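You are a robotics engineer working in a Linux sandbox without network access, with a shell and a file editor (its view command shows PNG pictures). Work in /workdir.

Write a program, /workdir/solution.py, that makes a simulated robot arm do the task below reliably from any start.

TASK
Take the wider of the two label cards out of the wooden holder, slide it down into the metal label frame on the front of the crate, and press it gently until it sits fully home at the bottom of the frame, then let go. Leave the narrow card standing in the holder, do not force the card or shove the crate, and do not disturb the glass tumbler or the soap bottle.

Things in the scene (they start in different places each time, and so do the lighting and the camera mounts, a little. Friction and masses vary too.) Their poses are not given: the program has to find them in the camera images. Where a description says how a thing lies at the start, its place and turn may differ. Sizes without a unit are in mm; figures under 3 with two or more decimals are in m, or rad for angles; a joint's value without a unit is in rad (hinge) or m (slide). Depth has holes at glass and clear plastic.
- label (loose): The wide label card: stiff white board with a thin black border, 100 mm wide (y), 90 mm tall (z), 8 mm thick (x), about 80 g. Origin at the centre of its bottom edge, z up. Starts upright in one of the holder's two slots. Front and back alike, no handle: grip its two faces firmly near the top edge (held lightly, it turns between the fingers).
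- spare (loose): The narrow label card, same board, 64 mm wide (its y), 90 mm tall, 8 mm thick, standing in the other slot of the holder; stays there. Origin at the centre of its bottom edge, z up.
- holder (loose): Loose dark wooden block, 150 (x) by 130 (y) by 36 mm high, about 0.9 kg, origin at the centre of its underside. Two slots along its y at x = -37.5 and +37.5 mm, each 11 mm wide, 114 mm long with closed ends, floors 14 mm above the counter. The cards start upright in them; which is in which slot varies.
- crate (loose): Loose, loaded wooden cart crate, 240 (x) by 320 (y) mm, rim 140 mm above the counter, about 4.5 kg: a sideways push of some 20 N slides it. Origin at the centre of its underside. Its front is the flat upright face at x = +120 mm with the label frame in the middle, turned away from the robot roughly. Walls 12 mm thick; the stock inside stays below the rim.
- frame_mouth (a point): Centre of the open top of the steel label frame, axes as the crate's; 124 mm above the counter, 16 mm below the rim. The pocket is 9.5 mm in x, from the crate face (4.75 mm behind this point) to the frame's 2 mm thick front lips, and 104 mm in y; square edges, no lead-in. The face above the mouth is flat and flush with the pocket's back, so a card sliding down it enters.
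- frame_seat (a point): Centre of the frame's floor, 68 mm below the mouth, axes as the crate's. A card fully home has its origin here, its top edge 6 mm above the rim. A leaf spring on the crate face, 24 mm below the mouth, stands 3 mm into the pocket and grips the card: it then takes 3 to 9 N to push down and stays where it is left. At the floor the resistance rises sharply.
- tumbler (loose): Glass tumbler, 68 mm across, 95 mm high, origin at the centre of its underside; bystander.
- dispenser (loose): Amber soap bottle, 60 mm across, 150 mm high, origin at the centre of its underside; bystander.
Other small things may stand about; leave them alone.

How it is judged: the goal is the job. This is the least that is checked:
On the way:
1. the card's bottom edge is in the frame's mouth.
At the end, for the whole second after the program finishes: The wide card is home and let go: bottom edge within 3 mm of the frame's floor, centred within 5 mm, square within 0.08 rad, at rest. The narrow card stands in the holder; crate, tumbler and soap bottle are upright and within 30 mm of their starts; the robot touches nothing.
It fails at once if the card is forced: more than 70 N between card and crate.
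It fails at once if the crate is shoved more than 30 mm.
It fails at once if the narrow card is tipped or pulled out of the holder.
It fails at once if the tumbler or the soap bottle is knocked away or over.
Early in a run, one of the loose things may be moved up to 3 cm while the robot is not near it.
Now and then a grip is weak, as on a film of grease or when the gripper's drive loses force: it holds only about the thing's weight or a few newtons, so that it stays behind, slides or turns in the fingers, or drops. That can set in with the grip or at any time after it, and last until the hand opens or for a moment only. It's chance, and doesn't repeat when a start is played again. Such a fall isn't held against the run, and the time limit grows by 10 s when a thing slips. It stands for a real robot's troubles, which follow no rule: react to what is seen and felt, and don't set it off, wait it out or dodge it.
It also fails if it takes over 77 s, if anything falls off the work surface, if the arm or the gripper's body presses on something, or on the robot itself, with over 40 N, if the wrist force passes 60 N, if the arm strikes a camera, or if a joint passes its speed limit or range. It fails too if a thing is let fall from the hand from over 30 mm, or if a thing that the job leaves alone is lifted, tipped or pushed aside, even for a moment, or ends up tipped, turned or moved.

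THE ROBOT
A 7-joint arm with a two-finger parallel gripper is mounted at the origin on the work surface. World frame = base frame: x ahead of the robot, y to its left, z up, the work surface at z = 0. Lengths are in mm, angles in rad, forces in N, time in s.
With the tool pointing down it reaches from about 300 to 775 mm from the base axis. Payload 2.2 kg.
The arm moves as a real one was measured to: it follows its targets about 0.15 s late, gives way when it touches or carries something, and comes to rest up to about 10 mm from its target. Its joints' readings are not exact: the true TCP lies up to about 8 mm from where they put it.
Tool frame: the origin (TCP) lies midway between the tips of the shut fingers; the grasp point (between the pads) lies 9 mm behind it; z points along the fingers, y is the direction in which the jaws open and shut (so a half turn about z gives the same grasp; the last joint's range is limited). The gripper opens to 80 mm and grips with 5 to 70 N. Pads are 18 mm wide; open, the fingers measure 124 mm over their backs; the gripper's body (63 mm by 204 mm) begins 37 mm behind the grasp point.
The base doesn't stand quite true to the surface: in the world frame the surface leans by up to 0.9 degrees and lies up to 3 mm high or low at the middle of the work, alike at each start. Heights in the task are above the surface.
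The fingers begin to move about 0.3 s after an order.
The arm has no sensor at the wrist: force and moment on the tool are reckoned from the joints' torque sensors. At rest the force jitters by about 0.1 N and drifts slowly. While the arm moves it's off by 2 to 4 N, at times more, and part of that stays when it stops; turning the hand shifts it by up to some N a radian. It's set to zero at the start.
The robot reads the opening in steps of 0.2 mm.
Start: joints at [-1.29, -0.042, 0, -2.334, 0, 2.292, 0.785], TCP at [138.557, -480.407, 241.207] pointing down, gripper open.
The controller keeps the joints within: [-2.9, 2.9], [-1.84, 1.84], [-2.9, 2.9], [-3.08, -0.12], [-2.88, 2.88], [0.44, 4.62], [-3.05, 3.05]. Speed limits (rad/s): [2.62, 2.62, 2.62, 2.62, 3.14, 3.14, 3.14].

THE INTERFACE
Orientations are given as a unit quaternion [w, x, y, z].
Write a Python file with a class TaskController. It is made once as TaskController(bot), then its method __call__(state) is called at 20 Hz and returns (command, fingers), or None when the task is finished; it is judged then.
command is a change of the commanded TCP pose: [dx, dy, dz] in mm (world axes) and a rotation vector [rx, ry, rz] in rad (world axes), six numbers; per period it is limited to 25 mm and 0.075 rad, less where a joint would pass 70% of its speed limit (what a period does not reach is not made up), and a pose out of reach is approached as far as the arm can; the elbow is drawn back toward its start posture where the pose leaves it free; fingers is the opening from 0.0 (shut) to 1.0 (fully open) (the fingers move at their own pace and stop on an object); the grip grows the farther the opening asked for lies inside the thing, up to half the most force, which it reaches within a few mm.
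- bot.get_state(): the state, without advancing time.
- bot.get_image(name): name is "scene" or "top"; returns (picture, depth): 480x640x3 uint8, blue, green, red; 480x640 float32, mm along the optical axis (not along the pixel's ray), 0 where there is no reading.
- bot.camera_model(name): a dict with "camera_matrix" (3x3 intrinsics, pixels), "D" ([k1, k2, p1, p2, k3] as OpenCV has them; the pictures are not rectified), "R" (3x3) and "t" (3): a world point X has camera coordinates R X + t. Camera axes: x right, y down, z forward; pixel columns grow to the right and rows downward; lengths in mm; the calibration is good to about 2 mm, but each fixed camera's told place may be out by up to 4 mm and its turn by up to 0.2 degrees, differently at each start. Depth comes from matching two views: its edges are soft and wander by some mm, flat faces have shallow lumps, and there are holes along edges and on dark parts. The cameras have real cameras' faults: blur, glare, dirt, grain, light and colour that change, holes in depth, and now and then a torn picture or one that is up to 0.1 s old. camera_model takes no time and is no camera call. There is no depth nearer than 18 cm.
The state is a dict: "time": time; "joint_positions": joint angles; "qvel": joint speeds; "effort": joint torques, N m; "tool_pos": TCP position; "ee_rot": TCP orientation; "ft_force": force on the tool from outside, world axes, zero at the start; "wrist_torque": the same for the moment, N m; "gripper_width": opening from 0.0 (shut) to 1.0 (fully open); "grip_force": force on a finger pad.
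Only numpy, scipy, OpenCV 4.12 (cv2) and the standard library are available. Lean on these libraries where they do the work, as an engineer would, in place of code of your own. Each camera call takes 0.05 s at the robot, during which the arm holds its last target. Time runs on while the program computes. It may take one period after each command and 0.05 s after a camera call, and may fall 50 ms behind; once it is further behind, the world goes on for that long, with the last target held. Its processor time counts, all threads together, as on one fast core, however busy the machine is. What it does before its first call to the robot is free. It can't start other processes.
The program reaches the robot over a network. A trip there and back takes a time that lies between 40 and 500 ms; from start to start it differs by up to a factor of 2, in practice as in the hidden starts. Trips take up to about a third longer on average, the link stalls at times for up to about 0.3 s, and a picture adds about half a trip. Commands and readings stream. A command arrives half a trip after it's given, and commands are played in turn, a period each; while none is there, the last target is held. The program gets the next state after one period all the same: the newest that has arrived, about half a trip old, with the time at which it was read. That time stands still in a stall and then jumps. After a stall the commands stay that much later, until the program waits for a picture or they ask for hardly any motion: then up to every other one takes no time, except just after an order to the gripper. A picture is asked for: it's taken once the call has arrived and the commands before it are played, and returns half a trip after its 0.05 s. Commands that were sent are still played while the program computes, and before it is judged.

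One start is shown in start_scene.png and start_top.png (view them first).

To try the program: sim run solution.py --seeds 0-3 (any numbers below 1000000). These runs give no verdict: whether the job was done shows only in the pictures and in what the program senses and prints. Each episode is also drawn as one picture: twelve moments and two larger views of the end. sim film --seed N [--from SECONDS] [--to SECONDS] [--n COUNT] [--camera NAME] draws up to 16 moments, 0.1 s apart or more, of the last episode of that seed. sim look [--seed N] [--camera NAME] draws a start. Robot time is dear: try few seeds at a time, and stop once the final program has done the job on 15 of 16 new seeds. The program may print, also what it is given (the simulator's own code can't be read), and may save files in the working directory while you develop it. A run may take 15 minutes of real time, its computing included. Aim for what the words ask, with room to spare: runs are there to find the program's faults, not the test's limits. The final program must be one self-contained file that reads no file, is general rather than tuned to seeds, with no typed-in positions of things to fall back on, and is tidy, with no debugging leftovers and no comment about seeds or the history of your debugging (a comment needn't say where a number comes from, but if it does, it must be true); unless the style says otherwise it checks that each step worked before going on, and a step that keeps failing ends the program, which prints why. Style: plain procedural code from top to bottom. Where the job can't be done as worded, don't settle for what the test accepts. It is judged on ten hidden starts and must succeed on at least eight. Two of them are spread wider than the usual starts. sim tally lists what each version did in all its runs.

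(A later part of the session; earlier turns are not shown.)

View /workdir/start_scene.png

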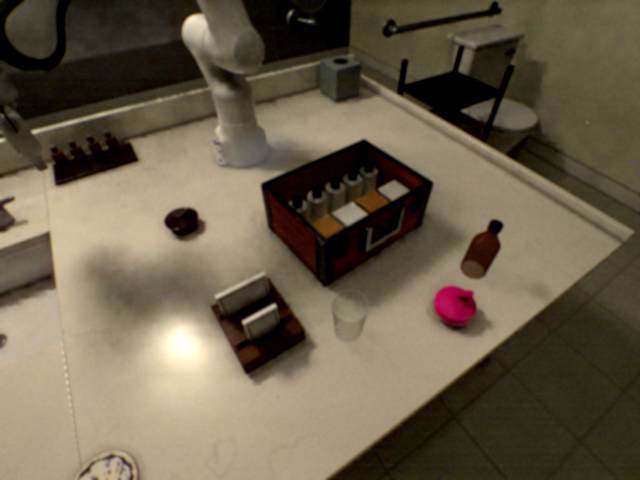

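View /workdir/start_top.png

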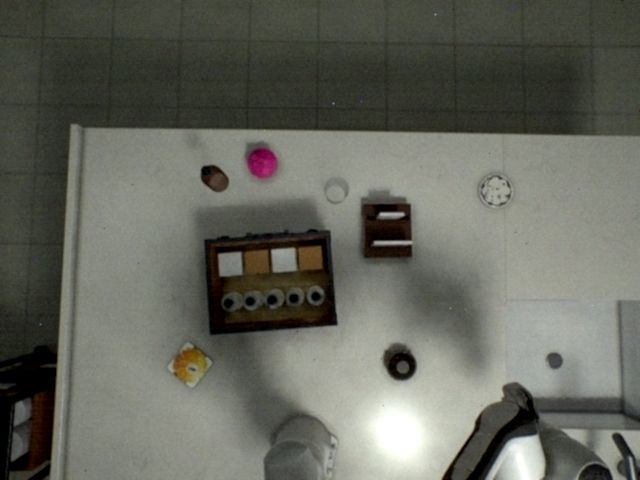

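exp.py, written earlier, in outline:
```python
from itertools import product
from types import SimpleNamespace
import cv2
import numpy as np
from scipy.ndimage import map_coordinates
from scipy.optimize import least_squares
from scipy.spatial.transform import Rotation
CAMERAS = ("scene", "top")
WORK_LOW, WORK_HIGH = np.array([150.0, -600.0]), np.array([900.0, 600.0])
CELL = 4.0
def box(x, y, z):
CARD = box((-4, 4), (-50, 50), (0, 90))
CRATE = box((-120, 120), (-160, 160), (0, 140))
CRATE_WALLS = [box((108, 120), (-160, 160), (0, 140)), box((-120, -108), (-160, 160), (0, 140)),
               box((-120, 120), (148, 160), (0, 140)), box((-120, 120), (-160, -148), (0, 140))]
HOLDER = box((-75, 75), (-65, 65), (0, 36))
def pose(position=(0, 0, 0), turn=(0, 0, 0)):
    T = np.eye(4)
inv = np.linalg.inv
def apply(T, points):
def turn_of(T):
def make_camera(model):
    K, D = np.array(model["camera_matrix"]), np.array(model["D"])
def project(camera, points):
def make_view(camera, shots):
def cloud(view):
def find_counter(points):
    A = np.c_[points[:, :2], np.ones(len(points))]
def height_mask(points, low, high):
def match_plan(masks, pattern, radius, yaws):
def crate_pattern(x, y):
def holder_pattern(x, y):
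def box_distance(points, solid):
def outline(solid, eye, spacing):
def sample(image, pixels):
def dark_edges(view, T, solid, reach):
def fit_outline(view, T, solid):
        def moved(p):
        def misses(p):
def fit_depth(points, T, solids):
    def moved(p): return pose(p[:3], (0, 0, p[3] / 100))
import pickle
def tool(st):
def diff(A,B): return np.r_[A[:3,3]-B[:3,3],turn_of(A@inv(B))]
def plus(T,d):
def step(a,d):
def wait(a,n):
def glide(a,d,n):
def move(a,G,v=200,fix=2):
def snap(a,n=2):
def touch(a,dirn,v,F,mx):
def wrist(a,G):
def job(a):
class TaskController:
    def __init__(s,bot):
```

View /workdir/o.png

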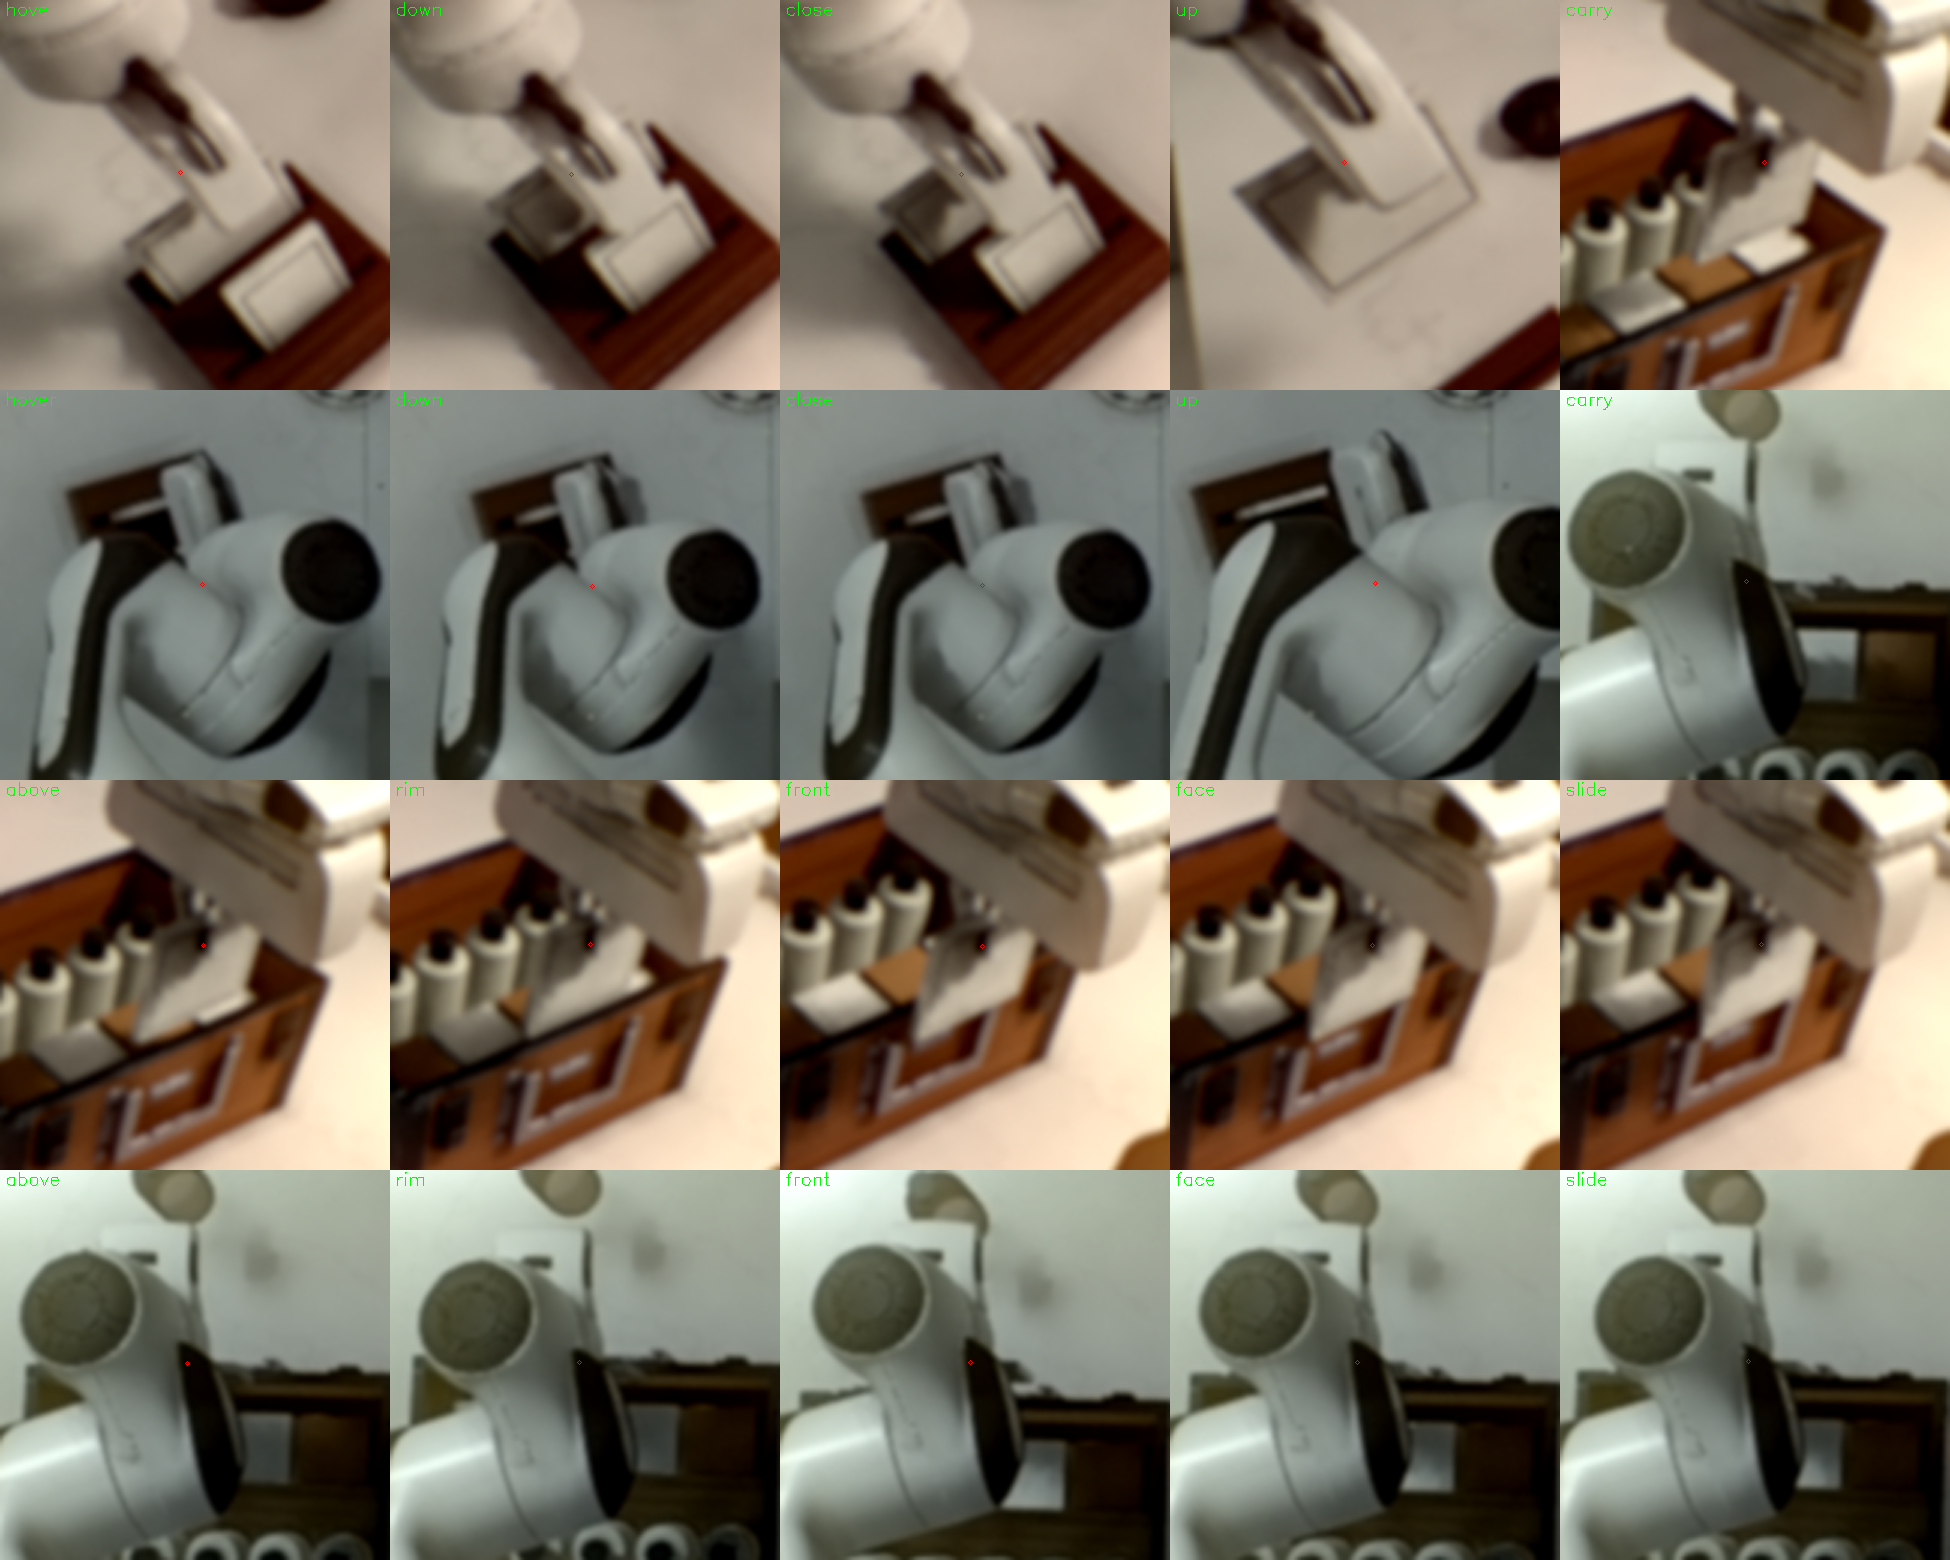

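```bash
cd /workdir; cat > t3.py <<'E'
from exp import *
import time
np.set_printoptions(precision=3,suppress=True,linewidth=200)
d=pickle.load(open('data/exp0.pkl','rb'))
for tags in (('go',),('hover','down'),('up','carry'),('above',),('front',)):
    L=[s for t,s,_,_ in d['log'] if t in tags]
    F=np.array([s['ft_force'] for s in L]);M=np.array([s['wrist_torque'] for s in L])
    A=np.c_[F,np.ones(len(F))];c=np.linalg.lstsq(A,M,rcond=None)[0];print(tags,c[:3].T.ravel(),F.std(0),M.std(0),(M-A@c).std(0),(M-np.cross([0,0,-.065],F)).std(0))
cam=make_camera(d['cam']['scene']);ims=[]
for tag,st,sh in d['ims'][3:]:
    v=make_view(cam,sh['scene']);T=tool(st)@inv(DOWN)@pose((0,0,-70))
    eye=apply(inv(T),cam.pose[:3,3])
    z,y=np.mgrid[130:-40:-.5,-85:85:.5]
    P=apply(T,np.dstack([y*0,y,z]));px=project(cam,P).astype('f4')
    dep=cv2.remap(v.depth.astype('f4'),px[...,0],px[...,1],0);e=dep-apply(inv(cam.pose),P)[...,2]
    a=cv2.applyColorMap(np.clip(e*4+128,0,255).astype('u1'),cv2.COLORMAP_TURBO);a[dep==0]=0
    b=sample(v.colour,px).clip(0,255).astype('u1')
    for i in(a,b):cv2.rectangle(i,(70,80),(270,260),(255,0,255))
    ims.append(np.vstack([a,b]))
cv2.imwrite('o.png',np.vstack([np.hstack(ims[:4]),np.hstack(ims[4:8])]))
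E
python3 t3.py; time sim look --seed 20 --camera top
```

View /workdir/o.png

```text
('go',) [ 0.008  0.07  -0.045 -0.076 -0.002 -0.007  0.02   0.005  0.006] [0.762 0.544 0.573] [0.051 0.06  0.022] [0.015 0.011 0.015] [0.031 0.015 0.022]
('hover', 'down') [ 0.023  0.062 -0.008 -0.06  -0.013  0.003  0.039  0.001 -0.001] [0.574 0.492 0.859] [0.044 0.041 0.023] [0.029 0.02  0.007] [0.032 0.021 0.023]
('up', 'carry') [ 0.026  0.089 -0.008 -0.07  -0.012 -0.007 -0.009 -0.03   0.005] [1.002 0.802 0.818] [0.091 0.077 0.046] [0.037 0.024 0.036] [0.052 0.027 0.046]
('above',) [-0.013  0.078  0.029 -0.053 -0.015  0.001 -0.036  0.003  0.   ] [0.557 0.436 0.457] [0.039 0.034 0.021] [0.014 0.015 0.006] [0.021 0.017 0.021]
('front',) [ 0.009  0.066  0.025 -0.068 -0.016 -0.002 -0.041  0.009  0.005] [0.443 0.797 0.249] [0.055 0.042 0.014] [0.009 0.008 0.005] [0.012 0.016 0.014]
picture: /workdir/pics/look_1.png

real	0m2.944s
user	0m0.031s
sys	0m0.001s
```

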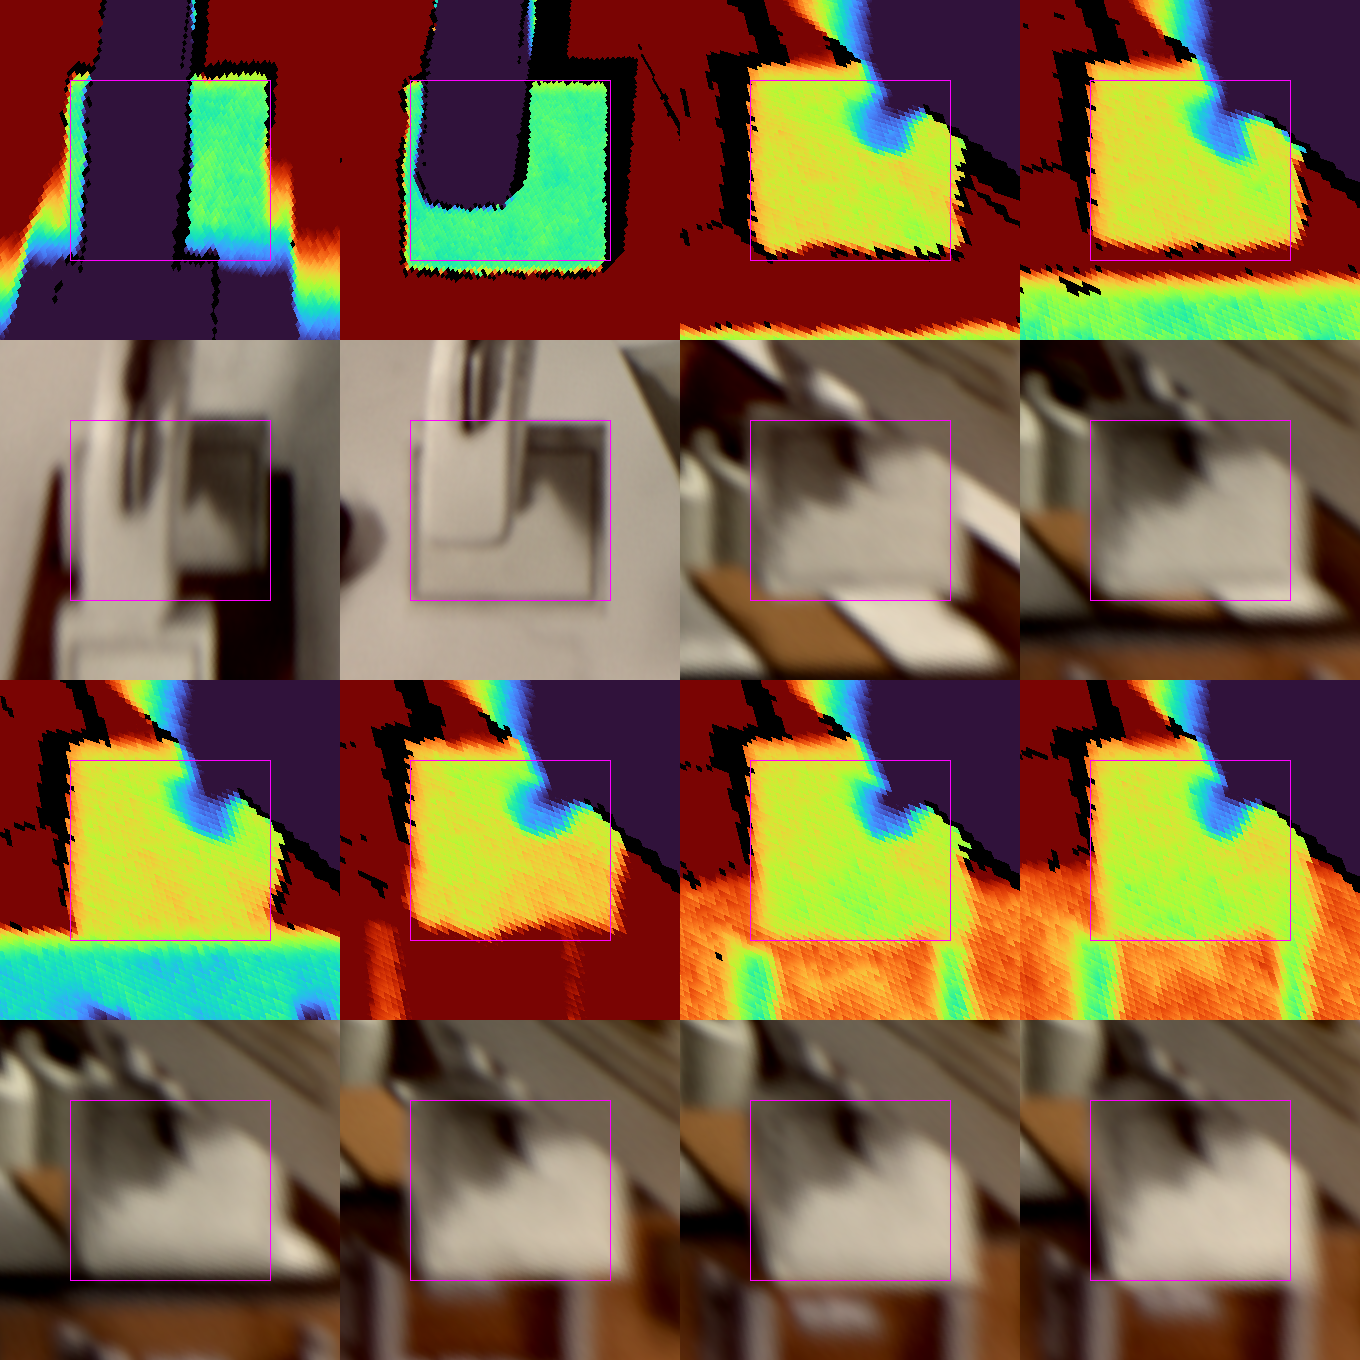

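```bash
cd /workdir; cat > solution.py <<'E'
"""Move the wide label card from its holder into the label frame on the crate.

The cameras place things to a few mm, which is coarser than the frame's pocket, so the card goes
in by feel: it finds the rim, the crate's face and, with one corner dipped into the mouth, the
pocket's side wall. The rim stops the fingers before the card is home, so they let go and press
it the rest of the way from above.

Lengths are in mm, angles in rad, forces in N; poses are 4x4 matrices. Whatever moves the arm is
a generator that yields one command per control period.
"""
from collections import deque
from itertools import product
from types import SimpleNamespace

import cv2
import numpy as np
from numpy.linalg import inv, norm
from scipy.optimize import least_squares
from scipy.spatial.transform import Rotation

# The things, as boxes [low corner, high corner] and places in their own axes.
CARD = np.array([[-4.0, -50, 0], [4, 50, 90]])
CRATE = np.array([[-120.0, -160, 0], [120, 160, 140]])
HOLDER = np.array([[-75.0, -65, 0], [75, 65, 36]])
HALF_THICK, HALF_WIDE, CARD_TALL = CARD[1]
SLOT_X, SLOT_FLOOR = 37.5, 14
FACE_X, RIM_X, POCKET_X = 120, 114, 124.75
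RIM_Z, MOUTH_Z, SEAT_Z = 140, 124, 56

# Seeing: the part of the counter that is searched, and the cell size of its plan view.
WORK_LOW, WORK_HIGH = np.array([150.0, -600]), np.array([900.0, 600])
CELL = 5.0

# Moving.
RATE = 20
LAG = 5                      # periods by which the readings follow the commands
GAIN_I, GAIN_P = 0.13, 0.3   # per period, on the pose error
GIVE = 1.3                   # mm of pose error that stand for 1 N of force error
ERROR_CAP = np.array([5, 5, 5, 0.025, 0.025, 0.025])
FULL_OPENING = 80
BITE = 20                    # how far the fingertips reach down the card
CARRY_Z = 180                # the card's bottom edge clears the crate and the bottle

# Wrist moments are told about a point on the tool's axis. Arms in m from there to:
NOISE_ARM = 0.065            # where the error of the force reading seems to act
CARD_ARM = 0.29              # the bottom edge of the held card


class TaskFailed(Exception):
    """The job cannot be finished; the message says why."""


# ---------------------------------------------------------------- poses

def pose(position=(0, 0, 0), turn=(0, 0, 0)):
    result = np.eye(4)
    result[:3, :3] = Rotation.from_rotvec(turn).as_matrix()
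    result[:3, 3] = position
    return result


HALF_TURN = pose(turn=(0, 0, np.pi))
TOOL_DOWN = pose(turn=np.array([1, 1, 0]) * np.pi / np.sqrt(2))   # fingers along -z, jaws along x


def apply(frame, points):
    return points @ frame[:3, :3].T + frame[:3, 3]


def difference(to, start):
    """The shift and rotation vector, in world axes, that take one pose to another."""
    turn = Rotation.from_matrix(to[:3, :3] @ start[:3, :3].T).as_rotvec()
    return np.r_[to[:3, 3] - start[:3, 3], turn]


def displaced(start, change):
    result = pose(start[:3, 3] + change[:3], change[3:])
    result[:3, :3] = result[:3, :3] @ start[:3, :3]
    return result


def midway(first, second):
    return displaced(first, difference(second, first) / 2)


def inside(points, low, high):
    return points[((points > low) & (points < high)).all(1)]


def grip_pose(bite):
    """The tool's pose in the axes of a card that it grips."""
    return pose((0, 0, CARD_TALL - bite)) @ TOOL_DOWN


# ---------------------------------------------------------------- seeing

def make_camera(bot, name):
    model = bot.camera_model(name)
    matrix, distortion = np.array(model["camera_matrix"]), np.array(model["D"])
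    pixels = np.mgrid[:480, :640][::-1].reshape(2, -1).T.astype(float)
    rays = cv2.undistortPoints(pixels[:, None], matrix, distortion).reshape(480, 640, 2)
    from_world = np.eye(4)
    from_world[:3, :3], from_world[:3, 3] = model["R"], model["t"]
    return SimpleNamespace(name=name, matrix=matrix, distortion=distortion, pose=inv(from_world),
                           rays=np.dstack([rays, np.ones((480, 640))]))


def project(camera, points):
    """The pixels and depths of N world points."""
    local = apply(inv(camera.pose), points)
    pixels, _ = cv2.projectPoints(local, np.zeros(3), np.zeros(3), camera.matrix, camera.distortion)
    return pixels[:, 0], local[:, 2]


def sample(image, pixels, how=cv2.INTER_CUBIC):
    return cv2.remap(image, pixels.astype(np.float32), None, how, borderMode=cv2.BORDER_REPLICATE)


def depth_beyond(view, points):
    """How far behind each world point the camera sees a surface; nan where it has no reading."""
    pixels, depths = project(view.camera, points)
    seen = sample(view.depth, pixels[None], cv2.INTER_NEAREST)[0]
    return np.where(seen > 0, seen - depths, np.nan)


def find_counter(points):
    """A frame that lies in the counter's surface, near the world's."""
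    terms = np.c_[points[:, :2], np.ones(len(points))]
    plane = np.zeros(3)
    for band in (20, 8, 5):
        near = abs(terms @ plane - points[:, 2]) < band
        plane = np.linalg.lstsq(terms[near], points[near, 2], rcond=None)[0]
    return pose((0, 0, plane[2]), (plane[1], -plane[0], 0))


def look(robot):
    """A view from each camera, scene first. Three pictures each outvote a torn one."""
    views = []
    for camera in robot.cameras:
        pictures, depths = map(np.array, zip(*(robot.bot.get_image(camera.name) for _ in range(3))))
        # Red is left out of the brightness: the wood is darkest without it.
        grey = np.median(pictures[..., 0].astype(np.float32) + pictures[..., 1], axis=0)
        depth = np.median(depths, axis=0)
        points = apply(camera.pose, camera.rays[depth > 0] * depth[depth > 0, None])
        points = inside(points, (*WORK_LOW, -30), (*WORK_HIGH, 400))
        views.append(SimpleNamespace(camera=camera, grey=grey, depth=depth, points=points,
                                     counter=find_counter(points[::7])))
    return views


def plan_view(views, low, high):
    """Marks the cells of the counter over which something is seen between two heights."""
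    points = np.vstack([apply(inv(view.counter), view.points) for view in views])
    points = points[(points[:, 2] > low) & (points[:, 2] < high)]
    bins = [np.arange(a, b + 1, CELL) for a, b in zip(WORK_LOW, WORK_HIGH)]
    return (np.histogram2d(points[:, 0], points[:, 1], bins)[0] > 0).astype(np.float32)


def match(maps, pattern, radius, cell, angles):
    """The score, place and angle at which a symmetric pattern, one kernel per map, fits best."""
    n = int(radius / cell)
    u, v = np.mgrid[-n:n + 1, -n:n + 1] * cell
    best = (-np.inf, None, None)
    for angle in angles:
        cos, sin = np.cos(angle), np.sin(angle)
        kernels = pattern(abs(u * cos + v * sin), abs(v * cos - u * sin))
        score = np.mean([cv2.filter2D(image, -1, k / k[k > 0].sum(), borderType=cv2.BORDER_CONSTANT)
                         for image, k in zip(maps, kernels)], axis=0)
        if score.max() > best[0]:
            place = np.array(np.unravel_index(score.argmax(), score.shape)) * cell
            best = (score.max(), place, angle)
    return best


def crate_pattern(x, y):
    """The rim, with nothing just outside it."""
    outside = np.maximum(x - CRATE[1, 0], y - CRATE[1, 1])
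    return [(abs(outside + 6) < 7) - 0.5 * (abs(outside - 10) < 5)]


def holder_pattern(x, y):
    """The block's top, and the cards above it."""
    outside = np.maximum(x - HOLDER[1, 0], y - HOLDER[1, 1])
    slot = (abs(x - SLOT_X) < 7) & (y < HALF_WIDE)
    return [((outside < 0) & ~slot) - 1.0 * (abs(outside - 10) < 7),
            slot - 0.5 * ((outside < 10) & ~slot)]


def card_pattern(y, z):
    """The card's face, with nothing just outside it."""
    outside = np.maximum(y - HALF_WIDE, z - CARD_TALL / 2)
    return [np.clip(-outside / 4, -1, 1) * (outside < 10)]


def silhouette(box, eye):
    """Points along a box's outline as seen from eye, and the direction of the edge at each."""
    facing = np.array([eye < box[0], eye > box[1]])
    points, directions = [], []
    for axis, i, j in product(range(3), (0, 1), (0, 1)):
        a, b = (axis + 1) % 3, (axis + 2) % 3
        if facing[i, a] != facing[j, b]:
            for along in np.arange(box[0, axis] + 6, box[1, axis] - 3, 6):
                points.append(np.roll([along, box[i, a], box[j, b]], axis))
                directions.append(np.eye(3)[axis])
    return np.array(points), np.array(directions)


def find_edges(view, frame, box, reach):
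    """Pairs points on a dark box's outline with edges in the picture up to reach pixels away."""
    points, directions = silhouette(box, apply(inv(frame), view.camera.pose[:3, 3]))
    pixels, _ = project(view.camera, apply(frame, points))
    ahead, _ = project(view.camera, apply(frame, points + directions))
    normals = (ahead - pixels)[:, ::-1] * (1, -1)
    normals /= norm(normals, axis=1, keepdims=True)
    normals *= np.sign(((pixels - pixels.mean(0)) * normals).sum(1, keepdims=True))
    steps = np.arange(-reach, reach + 0.01, 0.125)
    lines = pixels[:, None] + steps[:, None] * normals[:, None]
    rise = sample(view.grey, lines + normals[:, None]) - sample(view.grey, lines - normals[:, None])
    offsets, strength = steps[rise.argmax(1)], rise.max(1)
    hidden = depth_beyond(view, apply(frame, points)) < -25
    good = (abs(offsets) < reach) & (strength > 0.3 * np.median(strength)) & ~hidden
    return points[good], (pixels + offsets[:, None] * normals)[good], normals[good]


def fit_outline(view, place, yaw, box):
    """The pose of a dark box on the counter, refined from a rough one on the picture's edges."""
    frame = view.counter @ pose((*(WORK_LOW + place + CELL / 2), 0), (0, 0, yaw))
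    for reach in (5, 2.5):
        points, edges, normals = find_edges(view, frame, box, reach)

        def moved(fit):
            return frame @ pose((fit[0], fit[1], 0), (0, 0, fit[2] / 100))

        def misses(fit):
            # fit[3] is how far blur and glare shift every edge; the last terms keep the fit small.
            pixels, _ = project(view.camera, apply(moved(fit), points))
            return np.r_[((pixels - edges) * normals).sum(1) + fit[3], fit * (0.05, 0.05, 0.05, 1)]

        if len(points) > 10:
            frame = moved(least_squares(misses, np.zeros(4), loss="cauchy", f_scale=0.4).x)
    return frame


def find_crate(views):
    """The crate's pose in each view, or None."""
    score, place, yaw = match([plan_view(views, RIM_Z - 12, RIM_Z + 10)], crate_pattern,
                              225, CELL, np.arange(-1.4, 1.4, 0.04))
    return [fit_outline(view, place, yaw, CRATE) for view in views] if score > 0.45 else None


def find_card_in_holder(views):
    """The pose of the wide card in its slot, or None."""
    maps = [plan_view(views, 26, 46), plan_view(views, 65, 112)]
    score, place, yaw = match(maps, holder_pattern, 125, CELL, np.arange(0, np.pi, 0.07))
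    if score < 0.4:
        return None
    holders = [fit_outline(view, place, yaw, HOLDER) for view in views]
    points = np.vstack([apply(inv(holder), view.points) for holder, view in zip(holders, views)])
    for x in (-SLOT_X, SLOT_X):
        card = inside(points, (x - 14, -62, 55), (x + 14, 62, 112))
        if len(card) > 40:
            low, high = np.percentile(card[:, 1], (1, 99))
            if high - low > 85:
                return midway(*holders) @ pose((x, (low + high) / 2, SLOT_FLOOR))
    return None


def find_card_near(view, guess):
    """The pose of a card that may have slid and turned in the plane of guess, or None."""
    side = np.sign(apply(inv(guess), view.camera.pose[:3, 3])[0])
    face = inside(apply(inv(guess), view.points), (-18, -60, -15), (18, 60, 60))
    if len(face) < 80:
        return None
    middle = np.median(face[:, 0]) - side * HALF_THICK
    y, z = np.mgrid[-85:86, -35:125]
    grid = np.c_[np.full(y.size, middle), y.ravel(), z.ravel()]
    beyond = depth_beyond(view, apply(guess, grid)).reshape(y.shape)
    evidence = (abs(beyond + 3) < 14).astype(np.float32) - (beyond > 20)
    score, place, roll = match([evidence], card_pattern, 80, 1, np.arange(-0.8, 0.81, 0.02))
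    if score < 0.35:
        return None
    centre = pose((middle, y[0, 0] + place[0], z[0, 0] + place[1]), (roll, 0, 0))
    return guess @ centre @ pose((0, 0, -CARD_TALL / 2))


def locate(robot, finder, name):
    """Looks until finder finds its thing; returns what it found and the views."""
    for _ in range(3):
        views = look(robot)
        found = finder(views)
        if found is not None:
            return found, views
    raise TaskFailed(f"cannot see {name}")


# ---------------------------------------------------------------- feeling and moving

def read_state(robot, state):
    robot.fresh = state["time"] > robot.time
    robot.time = state["time"]
    turn = Rotation.from_quat(np.roll(state["ee_rot"], -1)).as_rotvec()
    robot.tool = pose(state["tool_pos"], turn)
    robot.width = state["gripper_width"] * FULL_OPENING
    robot.grip = state["grip_force"]
    if robot.fresh:
        robot.loads.append(np.r_[state["ft_force"], state["wrist_torque"]])
        robot.heights.append(robot.tool[2, 3])


def tare(robot):
    robot.no_load = np.mean(robot.loads, axis=0)


def felt(robot):
    """The force on the card's bottom edge. Its level parts come from the much quieter moments."""
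    fx, fy, fz, mx, my, _ = robot.loads[-1] - robot.no_load
    lever = CARD_ARM - NOISE_ARM
    return np.array([-(my + NOISE_ARM * fx) / lever, (mx - NOISE_ARM * fy) / lever, fz])


def blocked(robot, force):
    """Whether something has stopped the hand on its way down."""
    halted = robot.heights[0] - robot.heights[-1] < 0.6
    return felt(robot)[2] > (force if halted else force + 5)


def holding(robot):
    return robot.opening == 0 and HALF_THICK < robot.width < 3 * HALF_THICK


def tick(robot, goal, press=()):
    """One period along a path. Feedback makes up for the arm's friction and sag.

    press lists (direction, force): there the force on the card is held in place of the position.
    """
    error = difference(robot.trail[0], robot.tool)
    if norm(difference(goal, robot.trail[0]) / ERROR_CAP) > 5:
        error[:] = 0   # at speed the error is mostly lag
    for direction, force in press:
        error[:3] += direction * ((felt(robot) @ direction - force) * GIVE - error[:3] @ direction)
    error = np.clip(error, -ERROR_CAP, ERROR_CAP)
    command = difference(goal, robot.trail[-1])
    if robot.fresh:
        command += GAIN_I * error + GAIN_P * (error - robot.error)
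        robot.error = error
    robot.trail.append(goal)
    yield command, robot.opening / FULL_OPENING


def stay(robot, directions):
    """Takes the place the hand has reached along some directions as its goal."""
    shift = sum((d * (d @ difference(robot.tool, robot.trail[-1])[:3]) for d in directions), np.zeros(3))
    robot.trail.extend([pose(shift) @ goal for goal in robot.trail])


def wait(robot, seconds, press=()):
    for _ in range(round(seconds * RATE)):
        yield from tick(robot, robot.trail[-1], press)
    stay(robot, [direction for direction, _ in press])


def settle(robot, tolerance=1.0):
    """Waits, for 1.5 s at most, until the hand stays near its goal."""
    calm = 0
    for _ in range(round(1.5 * RATE)):
        yield from tick(robot, robot.trail[-1])
        error = difference(robot.trail[-1], robot.tool)
        calm = calm + 1 if max(norm(error[:3]), 120 * norm(error[3:])) < tolerance else 0
        if calm == 3:
            return


def move(robot, target, speed, part=np.eye(4), press=(), until=None):
    """Moves a part, given in tool axes, straight to a pose. Returns whether until() stopped it."""
    start = robot.trail[-1] @ part
    change = difference(target, start)
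    seconds = max(norm(change[:3]) / speed, norm(change[3:]) / min(speed / 100, 1.0), 0.2)
    shares = np.linspace(0, 1, round(seconds * RATE) + 1)[1:]
    if speed > 30:
        shares = shares ** 2 * (3 - 2 * shares)
    for share in shares:
        yield from tick(robot, displaced(start, share * change) @ inv(part), press)
        if until and until():
            robot.trail.extend([robot.trail[-1]] * LAG)
            stay(robot, np.eye(3))
            return True
    return False


def set_fingers(robot, opening, press=()):
    seconds = 0.55 + abs(opening - robot.width) / 80
    robot.opening = opening
    yield from wait(robot, seconds, press)


def easier_way_round(robot, card, held):
    """A card pose or its half turn, whichever leaves the last joint farther from its limits."""
    def last_joint(candidate):
        tool = candidate @ inv(held)
        swing = np.arctan2(tool[1, 3], tool[0, 3]) - np.arctan2(robot.tool[1, 3], robot.tool[0, 3])
        return abs(now + swing - difference(tool, robot.tool)[5])

    now = robot.bot.get_state()["joint_positions"][6]
    return min((np.eye(4), HALF_TURN), key=lambda turn: last_joint(card @ turn))


# ---------------------------------------------------------------- the steps of the job

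def take_card(robot):
    held = inv(grip_pose(BITE))
    for _ in range(3):
        robot.opening = 44
        card, _ = locate(robot, find_card_in_holder, "the wide card standing in the holder")
        card = card @ easier_way_round(robot, card, held)
        yield from move(robot, card @ pose((0, 0, 120)), 250, held)
        yield from settle(robot, 5)
        card, _ = locate(robot, find_card_in_holder, "the wide card standing in the holder")
        card = card @ easier_way_round(robot, card, held)
        yield from move(robot, card @ pose((0, 0, 35)), 120, held)
        yield from settle(robot, 3)
        tare(robot)
        yield from move(robot, card, 45, held, until=lambda: blocked(robot, 5))
        yield from settle(robot)
        tare(robot)
        slack = [(card[:3, 0], 0), (card[:3, 1], 0)]
        yield from set_fingers(robot, 0, slack)
        upright = card.copy()
        upright[:2, 3] = (robot.tool @ held)[:2, 3]
        yield from move(robot, upright @ pose((0, 0, 32)), 30, held, slack)
        stay(robot, card[:3, :2].T)
        yield from move(robot, upright @ pose((0, 0, CARRY_Z - SLOT_FLOOR)), 160, held)
        if holding(robot):
            return held
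    raise TaskFailed("the card keeps slipping out of the fingers at the holder")


def inspect(robot, crate, held):
    """Shows the card to the scene camera above the frame."""
    eye = apply(inv(crate), robot.cameras[0].pose[:3, 3])
    bearing = np.arctan2(eye[1], eye[0] - RIM_X)
    yaw = bearing - np.clip(bearing, -0.8, 0.8)
    yield from move(robot, crate @ pose((RIM_X, 0, CARRY_Z), (0, 0, yaw)), 220, held)
    yield from settle(robot, 2)
    crates, views = locate(robot, find_crate, "the crate")
    crate = midway(*crates)
    to_view = crates[0] @ inv(crate)
    card = find_card_near(views[0], to_view @ robot.tool @ held)
    seen = inv(robot.tool) @ inv(to_view) @ card
    print("seen", difference(inv(held) @ seen, np.eye(4)).round(3), yaw)
    return crate, held @ pose((inv(held) @ seen @ pose((0, 0, 45)))[:3, 3] - (0, 0, 45))


def touch_rim(robot, crate, held):
    yield from move(robot, crate @ pose((RIM_X, 0, RIM_Z + 9)), 70, held)
    yield from settle(robot, 1.5)
    tare(robot)
    return (yield from move(robot, crate @ pose((RIM_X, 0, RIM_Z - 12)), 10, held,
                            until=lambda: blocked(robot, 2.5)))


def insert(robot, crate, held):
    corner = held @ pose((0, -HALF_WIDE, 0))
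    out, across = crate[:3, 0], crate[:3, 1]
    dip, lean, skew = 0.14, 0.03, 0.012

    def at(part):
        return (inv(crate) @ robot.tool @ part)[:3, 3]

    def place(x, y, z, turn=(dip, lean, -skew)):
        return crate @ pose((x, y, z), turn)

    y = 7 - HALF_WIDE
    yield from move(robot, place(RIM_X + 3, y, RIM_Z + 12), 35, corner)
    yield from move(robot, place(POCKET_X + 9, y, RIM_Z + 7), 35, corner)
    yield from settle(robot, 3)
    yield from move(robot, place(POCKET_X + 9, y, MOUTH_Z + 8), 35, corner)
    yield from settle(robot, 1.5)
    tare(robot)
    if not (yield from move(robot, place(POCKET_X - 12, y, MOUTH_Z + 8), 9, corner,
                            until=lambda: felt(robot) @ out > 0.8)):
        return "no face"
    x = at(corner)[0]
    print("face", at(corner))
    on_face = [(out, 1.2)]
    yield from wait(robot, 0.3, on_face)
    if (yield from move(robot, place(x, y, MOUTH_Z - 7), 12, corner, on_face, lambda: blocked(robot, 4))):
        return "corner caught"
    yield from wait(robot, 0.3, on_face)
    if not (yield from move(robot, place(x, y - 22, MOUTH_Z - 7), 8, corner, on_face,
                            lambda: felt(robot) @ across > 1.7)):
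        return "no wall"
    y = at(corner)[1]
    print("wall", at(corner))
    in_corner = [(out, 1.5), (across, 1.3)]
    yield from move(robot, place(x, y, MOUTH_Z - 7, (dip, lean, skew)), 8, corner, in_corner)
    yield from wait(robot, 0.3, in_corner)
    if (yield from move(robot, place(x, y + 13 * dip, MOUTH_Z - 20, (dip, lean, skew)), 10, corner, in_corner,
                        lambda: blocked(robot, 5))):
        return "second corner caught"
    slack = [(out, 0), (across, 0)]
    y += HALF_WIDE + 1
    yield from wait(robot, 0.3, in_corner)
    print("in", at(held))
    if (yield from move(robot, place(x, y, MOUTH_Z - 18, (0, 0, 0)), 10, held, slack, lambda: blocked(robot, 12))):
        return "jam"
    yield from move(robot, place(x, y, SEAT_Z + BITE + 2, (0, 0, 0)), 20, held, slack, lambda: blocked(robot, 14))
    yield from wait(robot, 0.3, slack)
    stay(robot, np.eye(3))
    print("down", at(held))


def press_home(robot, crate):
    x, y, z = (inv(crate) @ robot.tool)[:3, 3]

    def tips(height):
        return crate @ pose((x, y, height)) @ facing

    facing = easier_way_round(robot, crate, inv(TOOL_DOWN)) @ TOOL_DOWN
    yield from set_fingers(robot, 30)
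    yield from move(robot, tips(210), 100)
    yield from set_fingers(robot, 0)
    tare(robot)
    yield from move(robot, tips(156), 30, until=lambda: blocked(robot, 14))
    yield from move(robot, tips(130), 10, until=lambda: blocked(robot, 14))
    print("pressed", (inv(crate) @ robot.tool)[:3, 3], felt(robot))
    yield from move(robot, tips(260), 150)
    yield from wait(robot, 0.3)


def job(robot):
    crate = midway(*locate(robot, find_crate, "the crate")[0])
    held = yield from take_card(robot)
    held = held @ easier_way_round(robot, crate, held)
    crate, held = yield from inspect(robot, crate, held)
    touched = yield from touch_rim(robot, crate, held)
    height = (inv(crate) @ robot.tool @ held)[2, 3]
    print("rim", touched, height)
    held = held @ pose((0, 0, RIM_Z - height))
    fault = yield from insert(robot, crate, held)
    if fault:
        raise TaskFailed(fault)
    yield from press_home(robot, crate)
    look(robot)


class TaskController:
    def __init__(self, bot):
        cv2.setNumThreads(1)
        self.robot = SimpleNamespace(
            bot=bot, cameras=[make_camera(bot, name) for name in ("scene", "top")],
            time=-np.inf, opening=FULL_OPENING, error=np.zeros(6), no_load=np.zeros(6),
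            loads=deque(maxlen=3), heights=deque(maxlen=4))
        read_state(self.robot, bot.get_state())
        self.robot.trail = deque([self.robot.tool] * LAG, maxlen=LAG)   # the latest goals
        self.steps = job(self.robot)

    def __call__(self, state):
        read_state(self.robot, state)
        try:
            return next(self.steps, None)
        except TaskFailed as failure:
            print(f"Gave up: {failure}.")
            return None
E
cat > harness.py <<'E'


import pickle, os
np.set_printoptions(precision=2, suppress=True, linewidth=200)
_LOG, _IMS = [], []
_look = look
def look(robot):
    v = _look(robot)
    _IMS.append((robot.time, robot.tool, [(x.grey.astype('u2'), (x.depth*10).clip(0,65000).astype('u2')) for x in v]))
    return v
_fc, _fh = find_crate, find_card_in_holder
_EX = {}
def find_crate(v):
    r = _fc(v)
    if r is not None:
        _EX['crate'] = midway(*r); print(' crate', *[difference(c, np.eye(4))[[0,1,2,5]]*[1,1,1,100] for c in r])
    return r
def find_card_in_holder(*a):
    r = _fh(*a)
    if r is not None:
        _EX['card'] = r; print(' card', difference(r, np.eye(4))[[0,1,2,5]]*[1,1,1,100])
    return r
_TC = TaskController
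def _inject(r, out, tag): return out
class TaskController(_TC):
    def __call__(s, st):
        out = None
        try:
            out = super().__call__(st)
            g, tag = s.steps, []
            while g is not None and g.gi_frame is not None:
                tag.append('%s:%d' % (g.gi_code.co_name, g.gi_frame.f_lineno)); g = g.gi_yieldfrom
            r = s.robot
            if out is not None: out = _inject(r, out, tag)
            _LOG.append((tag, st, r.tool, r.trail[0], felt(r), out))
        finally:
            if out is None or st['time'] > 75 and len(_LOG) % 20 == 0:
                k = len([f for f in os.listdir('data') if f[:3] == 'run'])
                pickle.dump(dict(log=_LOG, ims=_IMS[-20:], ex=_EX, cam={c: s.robot.bot.camera_model(c) for c in ('scene', 'top')}), open('data/run%d_%d.pkl' % (k, _EX['crate'][0,3]), 'wb'))
                print('log run%d_%d' % (k, _EX['crate'][0,3]), 'end %.1f' % st['time'])
        return out
E
cat > lg.py <<'E'
from solution import *
import sys,pickle
np.set_printoptions(precision=1,suppress=True,linewidth=200,floatmode='fixed',sign=' ')
d=pickle.load(open('data/%s.pkl'%sys.argv[1],'rb'));a,b,n=float(sys.argv[2]),float(sys.argv[3]),int(sys.argv[4])
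for i,(tag,st,T,G,f,out) in enumerate(d['log']):
    if a<=st['time']<=b and i%n==0 and tag:
        F=d['ex']['card' if 'take' in ''.join(tag) else 'crate'];R=F[:3,:3];e=difference(G,T)
        t=[x for x in tag if x.split(':')[0] not in('tick','move','wait','settle','set_fingers')][-1]
        print(t[:4]+t[t.index(':'):],'%.2f'%st['time'],(inv(F)@T)[:3,3],'e',e[:3]@R,(e[3:]@R*1e3).round().astype(int),'F',f@R,'%.1f %.0f'%(st['gripper_width']*80,st['grip_force']))
E
cat solution.py harness.py > dev.py; sim run dev.py --seeds 3
```

```text
seed 3: ran (44.93 s, 1.17 s of it while the program computed)
  peaks (forces smoothed over 0.04 s; joint_speed as a share of its limit): {'wrist_N': 21.21, 'joint_speed': 0.29}
  printed:
     crate [445.13 191.24  -0.69  -0.13] [446.27 189.37   3.11  -0.32]
     card [ 484.59 -375.63   14.04   30.53]
     card [ 484.39 -374.96   14.13   30.36]
     crate [445.18 191.42  -0.71   0.08] [446.38 190.13   2.95  -0.44]
    seen [-6.77  7.2  -3.96 -0.04 -0.    0.  ] -0.07912629031223051
    rim True 137.1282433237833
    face [121.96 -43.87 133.09]
    wall [124.3  -52.63 115.46]
    in [121.4   -1.07 110.02]
    down [124.41   1.42  76.38]
    pressed [131.87  -5.9  148.82] [-0.05  1.34 14.3 ]
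    log run0_445 end 42.6
seed 3 drawn, picture: /workdir/pics/film_11_3.png
1 run
```

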